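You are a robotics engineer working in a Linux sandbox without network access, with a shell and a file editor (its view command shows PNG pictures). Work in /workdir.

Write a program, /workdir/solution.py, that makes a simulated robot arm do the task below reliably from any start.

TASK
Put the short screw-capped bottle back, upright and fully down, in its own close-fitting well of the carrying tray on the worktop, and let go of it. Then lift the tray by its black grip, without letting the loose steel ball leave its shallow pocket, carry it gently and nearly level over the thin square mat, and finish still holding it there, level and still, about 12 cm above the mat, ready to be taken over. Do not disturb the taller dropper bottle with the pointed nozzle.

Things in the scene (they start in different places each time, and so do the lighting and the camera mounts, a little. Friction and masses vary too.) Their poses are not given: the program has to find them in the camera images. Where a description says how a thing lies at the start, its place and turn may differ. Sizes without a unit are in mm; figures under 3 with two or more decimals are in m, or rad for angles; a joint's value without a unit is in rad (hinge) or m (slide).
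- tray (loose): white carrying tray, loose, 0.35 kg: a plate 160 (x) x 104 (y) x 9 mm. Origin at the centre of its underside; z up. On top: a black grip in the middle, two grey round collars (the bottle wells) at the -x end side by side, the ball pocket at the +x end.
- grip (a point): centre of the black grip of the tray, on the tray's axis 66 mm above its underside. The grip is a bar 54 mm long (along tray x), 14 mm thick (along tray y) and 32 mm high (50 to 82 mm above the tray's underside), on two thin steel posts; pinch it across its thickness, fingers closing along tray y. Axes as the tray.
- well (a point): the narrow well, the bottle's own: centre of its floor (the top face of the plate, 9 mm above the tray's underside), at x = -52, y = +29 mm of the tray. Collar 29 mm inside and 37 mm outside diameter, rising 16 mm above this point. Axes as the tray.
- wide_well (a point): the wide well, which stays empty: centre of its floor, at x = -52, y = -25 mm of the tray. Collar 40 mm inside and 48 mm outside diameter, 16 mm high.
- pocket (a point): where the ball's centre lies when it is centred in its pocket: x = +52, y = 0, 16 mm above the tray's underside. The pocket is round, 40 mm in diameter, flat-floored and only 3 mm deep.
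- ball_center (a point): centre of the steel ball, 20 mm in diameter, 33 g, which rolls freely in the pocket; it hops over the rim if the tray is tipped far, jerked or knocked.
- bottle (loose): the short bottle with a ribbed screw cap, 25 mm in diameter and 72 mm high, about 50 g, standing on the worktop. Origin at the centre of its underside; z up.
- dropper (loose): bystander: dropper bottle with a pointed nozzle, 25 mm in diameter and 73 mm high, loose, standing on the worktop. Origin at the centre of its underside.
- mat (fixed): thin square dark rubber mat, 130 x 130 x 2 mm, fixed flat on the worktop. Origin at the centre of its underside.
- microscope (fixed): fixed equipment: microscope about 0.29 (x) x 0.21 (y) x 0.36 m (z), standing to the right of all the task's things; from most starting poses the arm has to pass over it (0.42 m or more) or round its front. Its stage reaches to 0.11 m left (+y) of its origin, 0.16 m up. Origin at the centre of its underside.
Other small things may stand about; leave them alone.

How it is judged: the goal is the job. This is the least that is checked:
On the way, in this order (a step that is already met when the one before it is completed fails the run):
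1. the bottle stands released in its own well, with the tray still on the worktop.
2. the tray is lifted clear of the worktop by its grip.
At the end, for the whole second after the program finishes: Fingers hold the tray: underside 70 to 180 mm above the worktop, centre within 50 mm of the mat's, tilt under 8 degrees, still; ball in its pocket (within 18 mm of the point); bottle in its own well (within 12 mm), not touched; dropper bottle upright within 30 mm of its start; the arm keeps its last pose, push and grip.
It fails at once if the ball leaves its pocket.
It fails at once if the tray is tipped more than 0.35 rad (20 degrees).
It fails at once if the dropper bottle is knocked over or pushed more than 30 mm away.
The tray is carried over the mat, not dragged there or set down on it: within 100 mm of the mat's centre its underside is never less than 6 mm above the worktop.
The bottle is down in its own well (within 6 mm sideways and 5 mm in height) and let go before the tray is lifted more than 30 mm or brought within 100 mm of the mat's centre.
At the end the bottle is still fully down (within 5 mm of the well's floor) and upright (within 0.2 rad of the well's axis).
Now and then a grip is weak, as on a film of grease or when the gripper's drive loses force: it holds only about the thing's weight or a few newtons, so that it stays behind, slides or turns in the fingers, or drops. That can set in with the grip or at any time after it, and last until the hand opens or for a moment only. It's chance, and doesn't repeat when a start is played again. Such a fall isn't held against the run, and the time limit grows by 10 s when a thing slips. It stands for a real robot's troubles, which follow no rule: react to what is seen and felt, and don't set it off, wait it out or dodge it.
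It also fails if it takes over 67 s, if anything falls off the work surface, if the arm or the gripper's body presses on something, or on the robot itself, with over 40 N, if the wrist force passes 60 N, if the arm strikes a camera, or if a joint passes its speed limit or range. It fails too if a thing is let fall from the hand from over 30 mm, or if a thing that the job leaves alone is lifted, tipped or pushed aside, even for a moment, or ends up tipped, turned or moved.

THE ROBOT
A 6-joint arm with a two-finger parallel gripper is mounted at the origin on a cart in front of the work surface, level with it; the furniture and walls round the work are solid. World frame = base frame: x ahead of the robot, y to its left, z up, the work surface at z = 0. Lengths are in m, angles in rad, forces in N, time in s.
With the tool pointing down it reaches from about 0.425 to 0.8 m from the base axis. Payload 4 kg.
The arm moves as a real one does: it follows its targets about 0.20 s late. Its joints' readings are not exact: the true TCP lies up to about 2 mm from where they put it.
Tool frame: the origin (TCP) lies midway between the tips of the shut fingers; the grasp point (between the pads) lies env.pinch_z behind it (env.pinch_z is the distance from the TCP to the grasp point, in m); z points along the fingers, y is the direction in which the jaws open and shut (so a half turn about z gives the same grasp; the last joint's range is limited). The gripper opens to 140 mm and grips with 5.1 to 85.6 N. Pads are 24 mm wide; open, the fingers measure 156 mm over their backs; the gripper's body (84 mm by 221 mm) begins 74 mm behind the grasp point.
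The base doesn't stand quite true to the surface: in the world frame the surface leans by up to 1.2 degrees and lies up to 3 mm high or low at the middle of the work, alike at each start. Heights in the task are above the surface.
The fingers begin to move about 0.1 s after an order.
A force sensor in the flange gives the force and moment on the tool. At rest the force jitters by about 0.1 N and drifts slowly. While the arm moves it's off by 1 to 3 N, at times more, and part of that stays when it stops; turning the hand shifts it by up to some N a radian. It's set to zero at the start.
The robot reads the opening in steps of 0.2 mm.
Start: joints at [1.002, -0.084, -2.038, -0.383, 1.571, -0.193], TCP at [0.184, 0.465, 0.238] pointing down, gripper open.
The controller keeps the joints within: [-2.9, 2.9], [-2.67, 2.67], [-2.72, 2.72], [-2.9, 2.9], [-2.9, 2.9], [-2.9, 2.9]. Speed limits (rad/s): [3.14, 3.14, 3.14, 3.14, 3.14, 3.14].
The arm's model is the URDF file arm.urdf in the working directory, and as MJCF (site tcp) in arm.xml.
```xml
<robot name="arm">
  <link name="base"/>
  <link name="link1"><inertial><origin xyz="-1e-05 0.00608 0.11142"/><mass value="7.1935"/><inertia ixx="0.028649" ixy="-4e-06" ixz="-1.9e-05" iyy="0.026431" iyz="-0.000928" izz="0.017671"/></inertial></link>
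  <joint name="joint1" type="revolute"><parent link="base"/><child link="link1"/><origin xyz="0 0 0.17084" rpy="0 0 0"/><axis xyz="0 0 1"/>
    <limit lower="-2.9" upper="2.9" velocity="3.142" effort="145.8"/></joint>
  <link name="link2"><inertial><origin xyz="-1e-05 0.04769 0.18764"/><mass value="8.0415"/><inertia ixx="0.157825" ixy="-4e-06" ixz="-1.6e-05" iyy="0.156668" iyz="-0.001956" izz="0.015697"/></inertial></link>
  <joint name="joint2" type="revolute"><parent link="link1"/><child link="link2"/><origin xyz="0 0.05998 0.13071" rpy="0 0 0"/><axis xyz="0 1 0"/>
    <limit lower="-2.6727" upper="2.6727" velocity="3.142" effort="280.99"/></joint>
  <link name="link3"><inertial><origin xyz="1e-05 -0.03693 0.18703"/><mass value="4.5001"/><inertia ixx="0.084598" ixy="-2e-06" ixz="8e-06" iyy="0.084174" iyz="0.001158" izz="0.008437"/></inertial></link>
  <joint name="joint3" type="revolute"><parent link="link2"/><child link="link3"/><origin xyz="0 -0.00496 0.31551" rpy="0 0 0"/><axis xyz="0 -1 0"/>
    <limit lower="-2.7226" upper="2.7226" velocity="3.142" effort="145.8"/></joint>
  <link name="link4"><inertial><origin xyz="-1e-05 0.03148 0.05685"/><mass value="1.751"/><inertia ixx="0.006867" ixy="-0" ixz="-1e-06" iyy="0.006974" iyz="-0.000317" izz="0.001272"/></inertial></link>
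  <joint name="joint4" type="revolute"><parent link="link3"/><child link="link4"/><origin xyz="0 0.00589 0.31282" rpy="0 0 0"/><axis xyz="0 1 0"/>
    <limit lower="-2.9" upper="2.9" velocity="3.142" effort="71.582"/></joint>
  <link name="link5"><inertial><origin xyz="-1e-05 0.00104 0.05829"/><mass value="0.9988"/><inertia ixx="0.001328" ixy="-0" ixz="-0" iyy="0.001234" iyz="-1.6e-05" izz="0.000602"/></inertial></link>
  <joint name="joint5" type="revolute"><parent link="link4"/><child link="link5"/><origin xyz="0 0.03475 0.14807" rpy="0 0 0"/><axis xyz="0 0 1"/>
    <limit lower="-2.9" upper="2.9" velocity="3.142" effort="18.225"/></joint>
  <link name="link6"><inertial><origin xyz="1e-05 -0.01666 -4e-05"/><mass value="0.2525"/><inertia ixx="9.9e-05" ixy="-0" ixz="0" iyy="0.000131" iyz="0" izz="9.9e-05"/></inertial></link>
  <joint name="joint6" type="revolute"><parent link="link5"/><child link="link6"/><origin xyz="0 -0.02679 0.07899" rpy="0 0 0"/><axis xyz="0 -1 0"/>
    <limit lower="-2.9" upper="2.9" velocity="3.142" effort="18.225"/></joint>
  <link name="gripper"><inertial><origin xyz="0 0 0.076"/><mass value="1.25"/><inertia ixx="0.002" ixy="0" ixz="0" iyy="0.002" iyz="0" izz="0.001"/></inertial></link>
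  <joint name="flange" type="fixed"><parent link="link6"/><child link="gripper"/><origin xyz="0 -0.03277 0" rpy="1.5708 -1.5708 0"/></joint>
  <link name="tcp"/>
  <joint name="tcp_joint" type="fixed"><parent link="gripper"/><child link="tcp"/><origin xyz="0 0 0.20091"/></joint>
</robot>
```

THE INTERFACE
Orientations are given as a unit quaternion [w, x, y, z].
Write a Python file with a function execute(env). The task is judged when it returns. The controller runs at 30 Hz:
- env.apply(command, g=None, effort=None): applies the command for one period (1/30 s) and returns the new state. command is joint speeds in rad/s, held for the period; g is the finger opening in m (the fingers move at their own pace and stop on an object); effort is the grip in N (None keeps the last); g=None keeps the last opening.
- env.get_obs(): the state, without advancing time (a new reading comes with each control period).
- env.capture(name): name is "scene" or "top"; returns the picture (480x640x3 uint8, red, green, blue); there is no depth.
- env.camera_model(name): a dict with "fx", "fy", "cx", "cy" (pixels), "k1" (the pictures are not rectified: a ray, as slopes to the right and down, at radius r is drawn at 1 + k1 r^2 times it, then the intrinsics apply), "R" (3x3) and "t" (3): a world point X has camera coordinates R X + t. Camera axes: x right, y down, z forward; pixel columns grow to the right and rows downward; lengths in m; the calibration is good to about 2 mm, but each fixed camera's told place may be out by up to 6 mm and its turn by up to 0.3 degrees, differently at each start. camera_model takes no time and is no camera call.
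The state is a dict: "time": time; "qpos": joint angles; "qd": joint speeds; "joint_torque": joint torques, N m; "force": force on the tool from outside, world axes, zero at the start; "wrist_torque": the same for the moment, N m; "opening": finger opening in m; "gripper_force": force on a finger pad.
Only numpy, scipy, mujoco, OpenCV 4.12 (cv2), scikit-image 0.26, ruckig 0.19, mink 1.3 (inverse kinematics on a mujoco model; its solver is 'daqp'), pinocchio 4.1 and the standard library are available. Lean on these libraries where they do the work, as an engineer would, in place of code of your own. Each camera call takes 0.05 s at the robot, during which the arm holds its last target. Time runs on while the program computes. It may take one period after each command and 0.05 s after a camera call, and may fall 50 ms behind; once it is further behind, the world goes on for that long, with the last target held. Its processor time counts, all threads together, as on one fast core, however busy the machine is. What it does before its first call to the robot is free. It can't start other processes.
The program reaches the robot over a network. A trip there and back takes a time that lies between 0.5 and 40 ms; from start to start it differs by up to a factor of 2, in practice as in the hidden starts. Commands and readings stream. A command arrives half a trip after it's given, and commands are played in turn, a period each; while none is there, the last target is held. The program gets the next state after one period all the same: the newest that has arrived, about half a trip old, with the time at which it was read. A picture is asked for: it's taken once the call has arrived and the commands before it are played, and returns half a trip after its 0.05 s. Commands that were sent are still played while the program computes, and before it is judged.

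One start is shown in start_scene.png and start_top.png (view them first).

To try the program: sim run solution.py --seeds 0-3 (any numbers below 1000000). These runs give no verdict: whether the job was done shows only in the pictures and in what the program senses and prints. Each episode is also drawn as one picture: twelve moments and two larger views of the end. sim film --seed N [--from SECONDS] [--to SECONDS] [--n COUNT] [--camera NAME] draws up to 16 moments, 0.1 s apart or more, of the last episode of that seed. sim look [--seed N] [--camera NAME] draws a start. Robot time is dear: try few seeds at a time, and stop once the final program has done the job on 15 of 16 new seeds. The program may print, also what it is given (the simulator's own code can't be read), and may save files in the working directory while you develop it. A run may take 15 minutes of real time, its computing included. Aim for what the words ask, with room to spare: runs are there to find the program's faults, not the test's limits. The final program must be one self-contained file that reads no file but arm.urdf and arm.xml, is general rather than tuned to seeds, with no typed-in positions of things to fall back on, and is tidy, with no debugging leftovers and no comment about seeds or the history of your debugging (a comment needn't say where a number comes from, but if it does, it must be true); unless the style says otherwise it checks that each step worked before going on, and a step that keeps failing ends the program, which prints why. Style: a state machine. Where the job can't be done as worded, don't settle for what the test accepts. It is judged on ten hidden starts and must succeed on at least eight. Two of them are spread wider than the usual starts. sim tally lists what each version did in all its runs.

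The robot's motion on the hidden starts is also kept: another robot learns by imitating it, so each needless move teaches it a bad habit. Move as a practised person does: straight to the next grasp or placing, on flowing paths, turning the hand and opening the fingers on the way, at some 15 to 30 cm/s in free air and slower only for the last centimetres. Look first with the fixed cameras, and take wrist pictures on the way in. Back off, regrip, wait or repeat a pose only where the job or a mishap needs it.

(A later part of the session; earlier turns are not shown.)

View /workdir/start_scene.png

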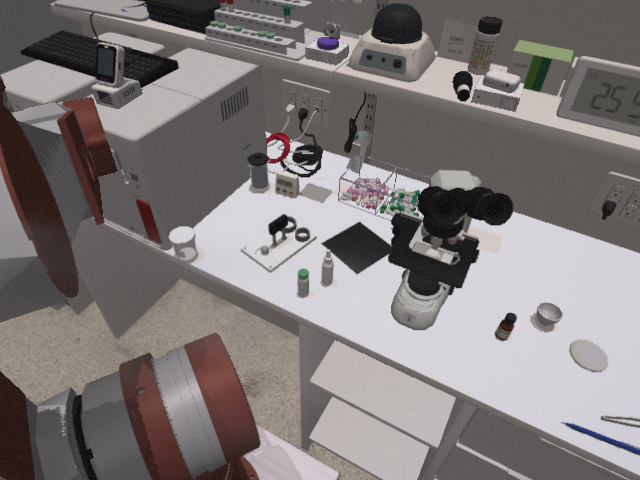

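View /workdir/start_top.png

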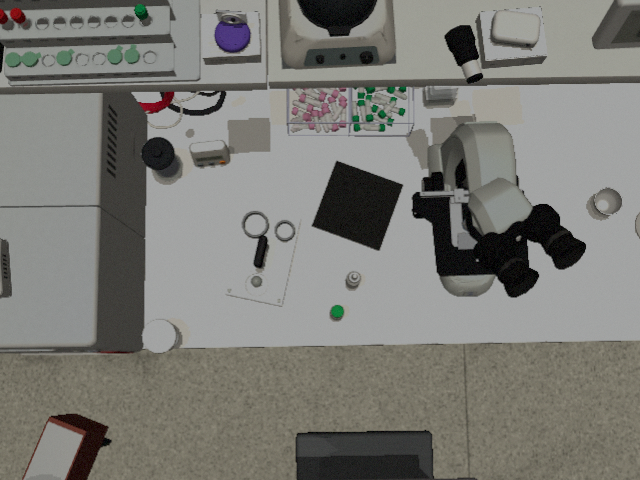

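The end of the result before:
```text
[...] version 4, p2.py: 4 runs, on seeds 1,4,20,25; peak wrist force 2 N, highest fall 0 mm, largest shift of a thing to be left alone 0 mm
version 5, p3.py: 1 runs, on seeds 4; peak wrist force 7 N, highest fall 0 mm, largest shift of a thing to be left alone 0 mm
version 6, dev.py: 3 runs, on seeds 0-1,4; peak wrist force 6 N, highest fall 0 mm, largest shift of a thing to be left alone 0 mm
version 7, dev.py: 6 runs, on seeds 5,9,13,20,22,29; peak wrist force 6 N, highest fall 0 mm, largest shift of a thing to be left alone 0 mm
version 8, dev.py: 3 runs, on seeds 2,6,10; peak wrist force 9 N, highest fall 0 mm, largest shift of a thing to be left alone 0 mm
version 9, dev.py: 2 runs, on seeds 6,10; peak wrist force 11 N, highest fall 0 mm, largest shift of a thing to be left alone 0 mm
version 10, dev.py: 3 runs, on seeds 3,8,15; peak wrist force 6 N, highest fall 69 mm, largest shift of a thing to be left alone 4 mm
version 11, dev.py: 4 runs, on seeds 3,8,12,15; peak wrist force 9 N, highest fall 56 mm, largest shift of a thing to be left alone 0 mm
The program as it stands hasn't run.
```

```bash
cd /workdir && sed -n 480,840p solution.py
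```

```bash
cd /workdir && sed -n 840,1182p solution.py
```

```text
        least, q, n = MARGIN, None, self.fixed
        for pose, allowance in zip(poses, allowances):
            q = self.inverse(pose, q)
            if q is None:
                return -1.0
            centres = self.data.geom_xpos
            halves = (np.abs(self.data.geom_xmat).reshape(-1, 3, 3) @ self.model.geom_aabb[:, 3:, None])[..., 0]
            gaps = (np.abs(centres[:n, None] - centres[n:]) - halves[:n, None] - halves[n:]).max(-1)
            for i, j in np.argwhere(gaps < MARGIN):
                least = min(least, self._distance(i, n + j) + allowance)
            if least < floor:
                break
        return least

    def standing_room(self, pose):
        """The clearance for coming straight down to a pose, or 0 if there is too little."""
        clearance = self.clearance([pose, pose + [0, 0, 0.045, 0, 0]], floor=0.003)
        return clearance if clearance >= 0.003 else 0.0

    def _distance(self, a, b):
        # MuJoCo's solver can stall at exactly 0 between boxes that are apart; a nudge frees it.
        for _ in range(3):
            distance = mujoco.mj_geomDistance(self.model, self.data, a, b, MARGIN, None)
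            if distance != 0:
                break
            self.data.geom_xpos[b] += 2e-5
        return distance


@functools.lru_cache(maxsize=None)
def progress(length, turn, pace, end_speed=0.0):
    """The share of a move that is done after each period, limited in speed, acceleration and jerk."""
    length, turn = max(abs(length), 1e-4), max(abs(turn), 1e-4)
    task, trajectory = ruckig.InputParameter(1), ruckig.Trajectory(1)
    accel = min(pace.accel / length, pace.turn_accel / turn)
    task.target_position, task.target_velocity = [1.0], [end_speed / length]
    task.max_velocity = [min(pace.speed / length, pace.turn_speed / turn)]
    task.max_acceleration, task.max_jerk = [accel], [accel * pace.jerk / pace.accel]
    ruckig.Ruckig(1).calculate(task, trajectory)
    times = np.linspace(0, trajectory.duration, int(np.ceil(trajectory.duration / DT)) + 1)
    return np.array([trajectory.at_time(t)[0][0] for t in times])


def straight(start, goal, pace):
    move = goal - start
    return start + np.outer(progress(np.linalg.norm(move[:3]), np.abs(move[3:]).max(), pace), move)


def overlap(first, second, periods):
    """Two paths in one, the second starting some periods before the first has ended."""
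    poses = np.vstack([first[:-periods], second])
    poses[-len(second):][:periods] += first[-periods:] - first[-1]
    return poses


Route = collections.namedtuple("Route", "poses crossing clearance")
NO_ROUTE = Route(None, None, -1.0)
# lift: extra height; steep: how much of the climb and the fall is over before and after the
# way across (below 0, the climb is spread along it); bow: sideways bend; skew: late or early turn.
Shape = collections.namedtuple("Shape", "lift steep bow skew")
SHAPES = sorted(itertools.starmap(Shape, itertools.product(
    (0, 0.025, 0.05, 0.075, 0.11), (0, 0.025, 0.05, 0.09, -1), (0, 0.025, -0.025, 0.05, -0.05, 0.08, -0.08), (0, 0.8, -0.8))),
    key=lambda s: s.lift + (s.steep if s.steep >= 0 else 0.02) + 1.2 * abs(s.bow) + 0.06 * abs(s.skew))


def arch(start, goal, pace, rise, drop, shape, end_speed):
    """Up, across and down, overlapped into one flowing path.

    The first `rise` and the last `drop` of height are vertical.
    Returns the poses and the slice of them that crosses.
    """
    move, steep = goal - start, max(shape.steep, 0)
    top = max(start[2] + rise if rise else 0, goal[2] + drop) + (0.008 if drop else 0) + shape.lift
    climb, fall = top - start[2], top - goal[2]
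    quick = max(climb, 0) if shape.steep >= 0 else np.clip(climb, 0, 1.2 * rise)
    up = progress(quick, 0, pace)
    across = progress(np.linalg.norm([*move[:2], climb - quick, 3 * shape.bow]),
                      np.abs(move[3:]).max() * (1 + 0.4 * abs(shape.skew)), pace)
    down = progress(fall, 0, pace, end_speed)
    leave = np.searchsorted(up * quick, min(rise + steep, 0.97 * quick))
    lead = np.searchsorted(down * fall, fall - drop - steep)
    sink = max(leave + len(across) - 1 - lead, int(0.7 * len(up)))
    ticks = np.arange(max(sink + len(down), len(up), leave + len(across)))

    def at(shares, first):
        return shares[np.clip(ticks - first, 0, len(shares) - 1)]

    s = at(across, leave)
    way = flat(start) + s * flat(move) + 4 * s * (1 - s) * shape.bow * np.exp(1j * np.angle(1j * flat(move)))
    height = start[2] + quick * at(up, 0) + (climb - quick) * s - fall * at(down, sink)
    turn = start[3:] + np.outer(s - shape.skew * s * (1 - s), move[3:])
    return np.column_stack([way.real, way.imag, height, turn]), slice(leave, leave + len(across))


def plan_route(room, start, goal, pace, rise, drop, end_speed=0.0):
    """The plainest arch that keeps clear, or else the one that keeps clearest."""
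    ends = np.array([start + [0, 0, rise, 0, 0], goal + [0, 0, drop, 0, 0]])
    cramped = np.array([MARGIN - max(room.clearance([end]), 0.002) for end in ends])
    best = NO_ROUTE
    for count, shape in enumerate(SHAPES):
        if (shape.lift and not drop) or (shape.skew and np.abs(goal - start)[3:].max() < 0.15):
            continue
        poses, crossing = arch(start, goal, pace, rise, drop, shape, end_speed)
        checked = poses[crossing][::3]
        # Next to an end that is itself cramped, the path may be nearly as cramped.
        allowances = np.maximum(cramped - 0.2 * np.abs(flat(checked)[:, None] - flat(ends)), 0).max(1)
        floor = max(best.clearance + 0.001, 0.002)
        clearance = room.clearance(checked, floor, allowances)
        if clearance >= floor and room.clearance(checked, 0.001) >= 0.001:
            best = Route(poses, crossing, clearance)
        if best.clearance >= (0.011 if count < 150 else 0.008):
            break
    return best


# ---------------------------------------------------------------------------- the arm

class Arm:
    def __init__(self, env):
        self.env = env
        self.kinematics = Kinematics(env.pinch_z)
        self.state = env.get_obs()
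        self.q = self.joints() + FIRST_MOVE_SHIFT
        self.target = self.kinematics.pose(self.q)
        self.velocity = np.zeros(5)
        self.opening, self.effort = self.state["opening"], BOTTLE_EFFORT
        self.width = 0.0  # of the thing last gripped
        self.trail = []   # the poses since then
        self.wrenches = collections.deque([self.wrench()] * 9, maxlen=9)

    def joints(self):
        return self.state["qpos"] + JOINT_OFFSETS

    def pose(self):
        return self.kinematics.pose(self.joints())

    def wrench(self):
        return np.concatenate([self.state["force"], self.state["wrist_torque"]])

    def recent_wrench(self):
        """The reading of a moment ago; the sensor wanders, so only changes from it mean contact."""
        return np.median(list(self.wrenches)[:6], axis=0)

    def step(self, pose):
        q = self.kinematics.inverse(pose, self.q)
        if q is None:
            raise Failure("the way leads out of the arm's reach")
        periods = max(1, int(np.ceil(np.abs(q - self.q).max() / DT / 2.5)))
        for _ in range(periods):
            self.state = self.env.apply((q - self.q) / DT / periods, self.opening, self.effort)
            self.wrenches.append(self.wrench())
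        self.velocity = (pose - self.target) / periods
        self.q, self.target = q, np.array(pose)
        if self.velocity.any():
            self.trail.append(self.target)

    def follow(self, poses, trouble=None):
        """Play the poses. False if it had to stop: for a bump, or because trouble() was true."""
        for pose in poses:
            self.step(pose)
            if np.linalg.norm((self.wrench() - self.recent_wrench())[:3]) > 10:
                self.step(self.pose() - 2 * self.velocity)
                return False
            if trouble and trouble():
                for velocity in np.linspace(self.velocity, 0, 7)[1:]:
                    self.step(self.target + velocity)
                return False
        return True

    def wait(self, seconds):
        for _ in range(round(seconds / DT)):
            self.step(self.target)

    def feel_down(self, expected, deepest, top_speed=FEEL_SPEED):
        """Lower the hand, creeping near the expected height, until something pushes back.

        Returns the height of the touch, or None if there was none.
        """
        while self.pose()[2] > deepest:
            speed = np.clip((self.target[2] - expected + 0.0005) / 0.17, 0.008, top_speed)
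            self.step(self.target - [0, 0, speed * DT, 0, 0])
            height, change = self.pose()[2], self.wrench() - self.recent_wrench()
            if change[2] > (1.7 if height < expected + 0.003 else 3.0):
                # The target runs ahead of the arm: overshoot backwards to stop the arm at once.
                lead = height - self.target[2]
                for z in (height + lead, height):
                    self.step(np.r_[self.target[:2], z, self.target[3:]])
                return height
        return None

    def close(self, widths, effort, speed=0.09):
        """Shut the fingers gently. True if they stop on something within the range of widths."""
        self.effort = BOTTLE_EFFORT
        while self.opening > widths[0]:
            self.opening -= speed * DT
            self.step(self.target)
        self.opening, self.effort = 0.0, effort
        for _ in range(20):
            self.step(self.target)
            if self.state["gripper_force"] > 0.85 * effort:
                break
        self.width, self.trail = self.state["opening"], [self.target]
        return widths[0] < self.width < widths[1]

    def shifted(self):
        """Whether the thing has slid so far that the fingers stand otherwise."""
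        return abs(self.state["opening"] - self.width) > 0.0012

    def slipping(self):
        return self.shifted() or self.state["gripper_force"] < 0.7 * self.effort

    def empty(self):
        return self.state["opening"] < self.width / 2

    def open(self, width):
        self.opening = width
        gap = min(self.state["opening"] + 0.004, width - 0.001)
        for _ in range(20):
            self.step(self.target)
            if self.state["opening"] >= gap:
                return
        raise Failure("the fingers do not open")

    def picture(self):
        """A top picture, the flange's place and turn when it was taken, and the doubt in that place."""
        before = self.state
        image = self.env.capture("top")
        self.state = self.env.get_obs()
        span = max(self.state["time"] - before["time"], 1e-3)
        q = self.joints() - (self.state["qpos"] - before["qpos"]) * min(0.05 / span, 1)
        p, R = self.kinematics.forward(q)
        velocity = (p - self.kinematics.forward(q - self.state["qd"] * DT)[0]) / DT
        doubt = 0.0001 + 0.015 * np.linalg.norm(velocity * [1, 1, 0.25])
        return image, p - (FLANGE - self.kinematics.pinch) * R[:, 2], R, doubt


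# ---------------------------------------------------------------------------- the job

class State(enum.Enum):
    LOOK = "look at the worktop"
    REACH_BOTTLE = "reach for the bottle"
    GRIP_BOTTLE = "grip the bottle"
    CARRY_BOTTLE = "carry the bottle to the well"
    INSERT = "lower the bottle into the well"
    REACH_TRAY = "reach for the tray's grip"
    GRIP_TRAY = "grip the tray"
    CARRY_TRAY = "carry the tray over the mat"
    PUT_BOTTLE_BACK = "put the bottle down for a new grip"
    PUT_TRAY_BACK = "put the tray down for a new grip"
    LEAVE_BOTTLE = "leave the fallen bottle where it is easier to take"
    STEP_BACK = "step back for a clear view"
    DONE = "done"


class Job:
    """The state machine: each state is the method of its name and returns the next state."""

    def __init__(self, env):
        self.env = env
        self.pinch = env.pinch_z
        self.arm = Arm(env)
        self.eye = HandEye(env.camera_model("top"))
        self.first_picture = None
        # Sightings are kept as pixels, so that they gain from each correction of the camera.
        self.cap_pixel = self.well_pixels = self.mat_pixel = self.microscope_pixel = None
        self.bystander_pixels = []
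        self.bottle_axis = UP
        self.bottle_rest = 0.0    # the height of what the bottle rests on
        self.place_turn = None    # the hand's yaw and pitch where it lets go of the bottle
        self.detour = None        # where the bottle's base goes, if not into the well
        self.base_in_hand = None  # the bottle's base from the grasp point, in hand axes
        self.picked_at = None     # the pose in which the thing in hand was gripped

    def run(self):
        state, tries = State.LOOK, collections.Counter()
        while state is not State.DONE:
            tries[state] += 1
            if tries[state] > MAX_TRIES:
                raise Failure(f"tried {MAX_TRIES} times to {state.value}")
            state = getattr(self, state.name.lower())()

    def report(self, trouble, state):
        print(f"{self.arm.state['time']:.1f} s: {trouble}; will {state.value}")
        return state

    # ---- where things are

    def note_tray(self, centre, axis):
        self.well_pixels = self.eye.camera.project(above(centre + axis * np.array([WELL, WIDE_WELL]), COLLAR_TOP))

    def tray(self):
        """The tray's centre and unit x axis."""
        well, wide = self.eye.camera.locate(self.well_pixels, COLLAR_TOP)
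        axis = np.exp(1j * np.angle((well - wide) / (WELL - WIDE_WELL)))
        return well - WELL * axis, axis

    def well(self):
        return above(self.eye.camera.locate(self.well_pixels[0], COLLAR_TOP), PLATE_TOP)

    def standing(self):
        return self.bottle_axis[2] > 0.5

    def bottle_base(self):
        height, along = (CAP_TOP, CAP_TOP) if self.standing() else (BOTTLE_RADIUS, CAP_MIDDLE)
        height += self.bottle_rest
        return above(self.eye.camera.locate(self.cap_pixel, height), height) - along * self.bottle_axis

    def off_tray(self, spots):
        """How far the spots are from the tray's outline; 0 on it."""
        centre, axis = self.tray()
        local = (spots - centre) / axis
        return np.hypot(np.maximum(np.abs(local.real) - 0.08, 0), np.maximum(np.abs(local.imag) - 0.052, 0))

    def tray_parts(self, with_bottle=False):
        centre, axis = self.tray()
        level = surface(centre)
        posts = [(WELL, 0.0185, COLLAR_TOP), (WIDE_WELL, 0.024, COLLAR_TOP), (POCKET, 0.023, 0.026)]
        if with_bottle:
            posts.append((WELL, BOTTLE_RADIUS + 0.001, PLATE_TOP + BOTTLE_HEIGHT))
        return [box((-0.08, 0.08), (-0.052, 0.052), (level, level + PLATE_TOP), centre, axis),
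                box((-0.027, 0.027), (-0.007, 0.007), (level, level + 0.082), centre, axis),
                *(post(centre + place * axis, radius, height) for place, radius, height in posts)]

    def room(self, opening, extra=(), load=()):
        camera = self.eye.camera
        stage = camera.locate(self.microscope_pixel, 0.135)
        obstacles = [box(*ranges) for ranges in FURNITURE] + [box(*ranges, stage) for ranges in MICROSCOPE]
        for pixel in self.bystander_pixels:
            spot = camera.locate(pixel, 0.07)
            radius = np.clip(self.off_tray(spot) - 0.006, 0.002, BYSTANDER_RADIUS)  # it stands beside the tray
            obstacles.append(post(spot, radius, BYSTANDER_HEIGHT))
        return Room(self.pinch, obstacles + list(extra), opening, load)

    def mat(self):
        return self.eye.camera.locate(self.mat_pixel, MAT_TOP)

    def register(self):
        return self.eye.add(*self.arm.picture())

    # ---- choosing hand poses

    def pick_pose(self, grasp, base):
        point = base + grasp.along * grasp.axis
        if grasp.axis[2] < 0.5:  # a lying bottle: the fingertips stay just off what it lies on
            point[2] += self.pinch * np.cos(grasp.pitch) + 0.012 * abs(np.sin(grasp.pitch)) + 0.0035 - BOTTLE_RADIUS
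        return np.r_[point, grasp.yaw, grasp.pitch]

    def in_hand(self, pose):
        """The bottle's base in hand axes; closing centres it between the fingers."""
        return (self.bottle_base() - pose[:3]) @ hand_rotation(pose) * [1, 0, 1]

    def choose_bottle_grasp(self):
        """A grasp, and the hand's turn at the well: clear of everything, with little turning."""
        base, tray_yaw = self.bottle_base(), np.angle(self.tray()[1])
        at_bottle = self.room(BOTTLE_OPENING, self.tray_parts())
        at_well = self.room(RELEASE_OPENING, self.tray_parts())
        yaws = YAWS + tray_yaw % (YAWS[1] - YAWS[0])

        def cost(room, pose):
            clearance = room.standing_room(pose)
            if not clearance:
```

```text
            if not clearance:
                return np.inf
            headroom = room.clearance([pose + [0, 0, 0.09, 0, 0]]) > 0.008
            hides_face = np.sin(pose[3] - np.angle(flat(pose))) ** 2
            return 300 * (MARGIN - clearance) + 0.8 * (not headroom) + 0.3 * hides_face

        best, choice = np.inf, None
        for handicap, size, along in STANDING_GRASPS if self.standing() else LYING_GRASPS:
            for lean in {size, -size}:
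                if best < handicap + 1.0:
                    return choice
                grasps = grasps_of(self.bottle_axis, lean, along, yaws)
                picks = np.array([self.pick_pose(grasp, base) for grasp in grasps])
                pick_costs = [cost(at_bottle, pose) for pose in picks] + 0.2 * np.abs(picks[:, 3] - self.arm.target[3])
                if handicap + pick_costs.min() >= best:
                    continue
                held, well = self.in_hand(picks[0]), self.well()
                place_costs = np.array([cost(at_well, place_pose(well, yaw, lean, held)) for yaw in yaws])
                place_costs += 0.7 * np.abs((yaws - tray_yaw + np.pi / 2) % np.pi - np.pi / 2)
                total = handicap + pick_costs[:, None] + place_costs + 0.4 * np.abs(picks[:, 3:4] - yaws)
                i, j = np.unravel_index(total.argmin(), total.shape)
                if total[i, j] < best:
                    best, choice = total[i, j], (grasps[i], (yaws[j], lean), None)
        return choice

    def choose_bottle_detour(self):
        """For a fallen bottle that can't go straight to the well: a grasp and a better place to leave it."""
        base, room = self.bottle_base(), self.room(BOTTLE_OPENING, self.tray_parts())
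        grasps = (grasp for lean in (0.8, 0.6, 1.05, 1.3, 1.57, 1.85, 2.1, 2.4) for along in (0.046, 0.03)
                  for sign in (1, -1) for grasp in grasps_of(self.bottle_axis, sign * lean, along, YAWS))
        spots = (np.arange(0.45, 0.66, 0.03)[:, None] + 1j * np.arange(0, 0.34, 0.03)).ravel()
        spots = spots[(self.off_tray(spots) > 0.06) & (np.abs(spots - self.mat()) > 0.09)]
        spots = spots[np.argsort(np.abs(spots - flat(base)))]
        for grasp in (g for g in grasps if room.standing_room(self.pick_pose(g, base))):
            pick = self.pick_pose(grasp, base)
            held, held_axis = self.in_hand(pick), self.bottle_axis @ hand_rotation(pick)
            stands = abs(grasp.lean) < 1.1
            pitch = grasp.lean if stands else grasp.pitch
            for spot, yaw in itertools.product(spots, sorted(YAWS[::3], key=lambda yaw: abs(yaw - grasp.yaw))):
                axis = hand_rotation([0, 0, 0, yaw, pitch]) @ held_axis
                place = above(spot, 0) if stands else above(spot, BOTTLE_RADIUS) - 0.036 * axis
                after = [self.pick_pose(g, place) for sign in (1, -1) for g in grasps_of(axis, 0.8 * sign, 0.046, [0])]
                if room.standing_room(place_pose(place, yaw, pitch, held)) and (
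                        stands or any(map(room.standing_room, after))):
                    return grasp, (yaw, pitch), place
        return None

    def choose_tray_grasp(self):
        """The pose and the opening at the grip; off centre if the gripper's body needs the room."""
        centre, axis = self.tray()
        room_for = functools.lru_cache()(self.room)
        yaws = np.angle(axis) + np.pi * np.arange(-2, 3)
        yaws = yaws[np.abs(yaws - np.angle(centre) + 0.18) < 2.85]
        options = itertools.product(yaws, (0.062, 0.070, 0.076), np.arange(-12, 13) * 0.004)
        for yaw, height, aside in sorted(options, key=lambda o: 0.004 * abs(o[0] - self.arm.target[3])
                                         + 0.4 * o[1] + abs(o[2])):
            pose = np.r_[above(centre + axis * complex(-0.002, aside), height), yaw, 0]
            opening = TRAY_OPENING + 2 * abs(aside)
            if room_for(opening).standing_room(pose) >= 0.005:
                return pose, opening
        raise Failure("there is no room for the hand at the tray's grip")

    def tray_room(self):
        """The room with the tray in hand."""
        _, axis = self.tray()
        ahead = np.sign((axis * np.exp(-1j * self.picked_at[3])).real)
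        underside = FLANGE - self.pinch + self.picked_at[2] - surface(flat(self.picked_at))
        x, y = WELL.real * ahead, -WELL.imag * ahead
        load = [box((-0.082, 0.082), (-0.053, 0.053), (underside - 0.026, underside)),
                rod((x, y, underside - 0.081), (x, y, underside), 0.0135)]
        return self.room(GRIP_THICKNESS, load=load)

    def plan_tray_path(self):
        """The way to the hold over the mat, turning or shifting the tray only as room demands."""
        room, start = self.tray_room(), self.arm.target
        mat = self.mat()
        height = HOLD_HEIGHT + start[2] - surface(flat(start))

        def variants(distances, turns, weight):
            shifts = [0j, *np.outer(distances, np.exp(0.25j * np.pi * np.arange(8))).ravel()]
            return sorted(itertools.product(shifts, turns), key=lambda v: weight * abs(v[0]) + abs(v[1]))

        def holds():
            poses = (np.r_[above(mat + shift, height), start[3] + turn, 0]
                     for shift, turn in variants([0.01, 0.02, 0.03], np.arange(-8, 9) * 0.2, 60))
            return (pose for pose in poses if room.clearance([pose], floor=0.012) >= 0.012)

        def ways_out():
            # Under the shelf or the stage there is no headroom: the tray must first come out low.
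            low = start + [0, 0, 0.022, 0, 0]
            for shift, turn in variants([0.02, 0.04, 0.06, 0.09], [0, 0.4, -0.4, 0.8, -0.8], 12):
                out = low + [shift.real, shift.imag, 0, turn, 0]
                column = np.linspace(out, out + [0, 0, height - out[2], 0, 0], 6)
                if (room.clearance(column, floor=0.009) >= 0.009
                        and room.clearance(np.linspace(low, out, 8), floor=0.002) >= 0.002):
                    yield out

        best = NO_ROUTE
        for goal in itertools.islice(holds(), 0, 30, 6):
            routes = [best, plan_route(room, start, goal, GENTLE, 0.018, 0)]
            for out in itertools.islice(ways_out(), 3):
                if max(route.clearance for route in routes) >= 0.008:
                    break
                onward = plan_route(room, out, goal, GENTLE, 0.005, 0)
                if onward is not NO_ROUTE:
                    poses = overlap(arch(start, out, GENTLE, 0.01, 0, SHAPES[0], 0)[0], onward.poses, 9)
                    routes.append(onward._replace(poses=poses))
            best = max(routes, key=lambda route: route.clearance)
            if best.clearance >= 0.008:
                break
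        return self.checked(best, "to the mat").poses

    @staticmethod
    def checked(route, where):
        if route is NO_ROUTE:
            raise Failure(f"there is no clear way {where}")
        return route

    def approach(self, route, goal, trouble=None):
        """Follow a route, registering the camera on the way in and steering to the goal as then seen."""
        cut = min(route.crossing.stop + 1, len(route.poses) - 8)
        if not self.arm.follow(route.poses[:cut], trouble):
            return False
        self.register()
        rest = route.poses[cut:]
        blend = smoothstep(np.arange(1, len(rest) + 1) / min(len(rest), 8))
        return self.arm.follow(rest + np.outer(blend, goal() - rest[-1]), trouble)

    def set_down(self, speed):
        """Take the thing in hand back the way it came, and feel for the worktop: it may hang lower now."""
        arm, lowest = self.arm, self.picked_at[2]
        way = np.array(arm.trail[::-1])
        way[:, 2] = np.maximum(way[:, 2], min(lowest + 0.028, way[0, 2]))
        way = uniform_filter1d(np.vstack([way[:1].repeat(4, 0), way]), 9, axis=0, mode="nearest")
        moving = np.flatnonzero(np.abs(way - way[-1]).max(1) > 1e-4)
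        if len(moving):
            arm.follow(way[:moving[-1] + 2], arm.empty)
        if not arm.empty():
            arm.feel_down(lowest, lowest + 0.0003, speed)

    # ---- states

    def look(self):
        picture = self.arm.picture()
        self.eye.add(*picture)
        camera = self.eye.camera
        top = balance(picture[0], camera)
        self.note_tray(*find_tray(top, camera))
        cap = find_cap(top, camera)
        if cap is None:
            raise Failure("the bottle is not to be seen")
        self.cap_pixel, elongation, short_side = cap
        self.bottle_axis, self.bottle_rest = UP, 0.0
        if self.first_picture is None:
            self.first_picture = top
            self.survey(top)
        elif elongation > 1.25:
            cap = camera.locate(self.cap_pixel, BOTTLE_RADIUS)
            heading = find_body_direction(top, self.first_picture, camera, cap, short_side)
            self.bottle_axis = np.array([heading.real, heading.imag, 0])
        middle = flat(self.bottle_base() + 0.03 * self.bottle_axis)
        if self.off_tray(middle) == 0:
            self.bottle_rest = PLATE_TOP
        elif abs(middle - self.mat()) < 0.07:
            self.bottle_rest = MAT_TOP
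        if self.standing() and np.linalg.norm(self.bottle_base() - self.well()) < 0.005:
            return State.REACH_TRAY
        return State.REACH_BOTTLE

    def survey(self, top):
        """Find what stays put: the mat, the microscope and the bystanders."""
        camera, side_camera = self.eye.camera, Camera(self.env.camera_model("scene"))
        side = balance(self.env.capture("scene"), side_camera)
        mat = find_mat(top, camera)
        stage = find_microscope(top, camera, mat)
        bottle = flat(self.bottle_base())

        def known(spots):
            low = camera.locate(camera.project(above(spots, 0.07)), 0.02)
            microscope = (spots.imag < stage.imag) & (spots.real > stage.real - 0.13)
            return (self.off_tray(low) < 0.008) | (np.abs(spots - bottle) < 0.028) | microscope

        spots = find_bystanders(top, camera, side, side_camera, known)
        self.mat_pixel = camera.project(above(mat, MAT_TOP))
        self.microscope_pixel = camera.project(above(stage, 0.135))
        self.bystander_pixels = [camera.project(above(spot, 0.07)) for spot in spots]

    def reach_bottle(self):
        choice = self.choose_bottle_grasp() or (not self.standing() and self.choose_bottle_detour())
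        if not choice:
            raise Failure("there is no room for the hand at the bottle or at the well")
        grasp, self.place_turn, self.detour = choice

        def goal():
            return self.pick_pose(grasp, self.bottle_base())

        base = self.bottle_base()
        bottle = rod(base, base + BOTTLE_HEIGHT * self.bottle_axis, BOTTLE_RADIUS)
        room = self.room(BOTTLE_OPENING, [bottle, *self.tray_parts()])
        route = plan_route(room, self.arm.target, goal(), FREE, 0, 0.05)
        self.arm.opening = BOTTLE_OPENING
        if not self.approach(self.checked(route, "to the bottle"), goal):
            return self.report("bumped into something", State.STEP_BACK)
        return State.GRIP_BOTTLE

    def grip_bottle(self):
        if not self.arm.close(BOTTLE_WIDTHS, BOTTLE_EFFORT):
            return self.report("the fingers missed the bottle", State.STEP_BACK)
        if self.arm.slipping():
            self.arm.open(RELEASE_OPENING)
            return self.report("the grip is weak", State.GRIP_BOTTLE)
        self.register()
        self.picked_at = self.arm.target
        self.base_in_hand = self.in_hand(self.arm.pose())
        return State.CARRY_BOTTLE

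    def bottle_room(self):
        base = self.base_in_hand + (FLANGE - self.pinch) * UP
        axis = self.bottle_axis @ hand_rotation(self.picked_at)
        load = [rod(base, base + BOTTLE_HEIGHT * axis, BOTTLE_RADIUS)]
        return self.room(self.arm.width, self.tray_parts(), load)

    def hover_pose(self):
        place = self.well() if self.detour is None else self.detour
        return place_pose(place + HOVER * UP, *self.place_turn, self.base_in_hand)

    def carry_bottle(self):
        arm, hover = self.arm, self.hover_pose()
        route = plan_route(self.bottle_room(), arm.target, hover, LADEN, 0.035 if self.standing() else 0.05, 0.018, FEEL_SPEED)

        def trouble():
            # Past half way, the well is the nearest place to put down a weakly held bottle.
            early = abs(flat(arm.target - self.picked_at)) < abs(flat(arm.target - hover))
            return arm.slipping() if early else arm.shifted()

        if not self.approach(self.checked(route, "to the well"), self.hover_pose, trouble):
            return self.report("the bottle is not held firmly", State.PUT_BOTTLE_BACK)
        return State.INSERT if self.detour is None else State.LEAVE_BOTTLE

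    def leave_bottle(self):
        level = self.arm.target[2] - HOVER
        self.arm.feel_down(level, level - 0.001)
        return State.STEP_BACK

    def insert(self):
        arm = self.arm
        hover, way_here = arm.target, list(arm.trail)
        seated = hover[2] - HOVER
        for offset in (*COLLAR_SEARCH, None):
            height = arm.feel_down(seated, seated - 0.005)
            if height is None or arm.empty():
                return self.report("did not feel the well's floor", State.STEP_BACK)
            if height < seated + 0.011:
                arm.open(RELEASE_OPENING)
                return State.REACH_TRAY
            lifted = arm.target + [0, 0, 0.003, 0, 0]
            arm.follow(straight(arm.target, lifted, LADEN))
            if offset is None or arm.slipping():
                break
            self.report("the bottle met the collar", State.INSERT)
            spot = flat(hover) + offset * np.exp(1j * hover[3])
            arm.follow(straight(lifted, np.r_[spot.real, spot.imag, lifted[2:]], LADEN))
        arm.follow(straight(arm.target, hover, LADEN))
        arm.trail = way_here
        return self.report("the bottle does not go in", State.PUT_BOTTLE_BACK)

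    def reach_tray(self):
        pose, opening = self.choose_tray_grasp()
        opening = max(opening, self.arm.opening)
        room = self.room(opening, self.tray_parts(with_bottle=True))
        start = self.arm.target
        clear = self.well()[2] + BOTTLE_HEIGHT + self.pinch + 0.008
        route = plan_route(room, start, pose, FREE, max(clear - start[2], 0), clear - pose[2])
        poses, crossing, _ = self.checked(route, "to the tray's grip")
        arrived = self.arm.follow(poses[:crossing.start + 4])
        self.arm.opening = opening
        if not (arrived and self.arm.follow(poses[crossing.start + 4:])):
            return self.report("bumped into something", State.STEP_BACK)
        return State.GRIP_TRAY

    def grip_tray(self):
        arm = self.arm
        centre, axis = self.tray()
        aside = ((flat(arm.target) - centre) / axis).imag
        # Off centre, one finger first slides the tray over, so the fingers close slowly.
        if not arm.close(GRIP_WIDTHS, TRAY_EFFORT, 0.09 if abs(aside) < 0.003 else 0.055):
            return self.report("the fingers missed the grip", State.STEP_BACK)
        self.note_tray(centre + 1j * aside * axis, axis)
        if arm.slipping():
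            arm.open(TRAY_OPENING)
            return self.report("the grip is weak", State.GRIP_TRAY)
        self.picked_at = arm.target
        return State.CARRY_TRAY

    def carry_tray(self):
        poses = self.plan_tray_path()
        if not self.arm.follow([*poses, *[poses[-1]] * 15], self.arm.slipping):
            return self.report("the tray is not held firmly", State.PUT_TRAY_BACK)
        return State.DONE

    def put_bottle_back(self):
        arm = self.arm
        was_carried = abs(flat(arm.target - self.picked_at)) > 0.01
        if not arm.empty():
            self.set_down(FEEL_SPEED)
        if arm.empty() or was_carried:
            return State.STEP_BACK
        arm.open(RELEASE_OPENING)
        arm.follow(straight(arm.target, self.picked_at, LADEN))
        return State.GRIP_BOTTLE

    def put_tray_back(self):
        arm = self.arm
        stayed_behind = abs(flat(arm.target - self.picked_at)) < 0.035
        if not arm.empty():
            self.set_down(0.6 * FEEL_SPEED)
        if arm.empty():
            arm.open(TRAY_OPENING + 0.012)
            return State.REACH_TRAY if stayed_behind else State.STEP_BACK
        arm.open(TRAY_OPENING)
        arm.follow(straight(arm.target, self.picked_at, LADEN))
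        return State.GRIP_TRAY

    def step_back(self):
        arm = self.arm
        arm.open(RELEASE_OPENING)
        start = arm.target
        goal = min((np.r_[VIEWPOINT, yaw, 0] for yaw in (0.1, 3.0)), key=lambda pose: abs(pose[3] - start[3]))
        room = self.room(RELEASE_OPENING, self.tray_parts())
        route = plan_route(room, start, goal, FREE, max(0.105 - start[2], 0.005), 0)
        if not arm.follow(self.checked(route, "back from the worktop").poses):
            return self.report("bumped into something", State.STEP_BACK)
        arm.wait(0.3)
        return State.LOOK


def execute(env):
    try:
        Job(env).run()
    except Failure as failure:
        print(f"Stopped: {failure}.")
    else:
        print("The tray is held over the mat, with the bottle in its well.")
```

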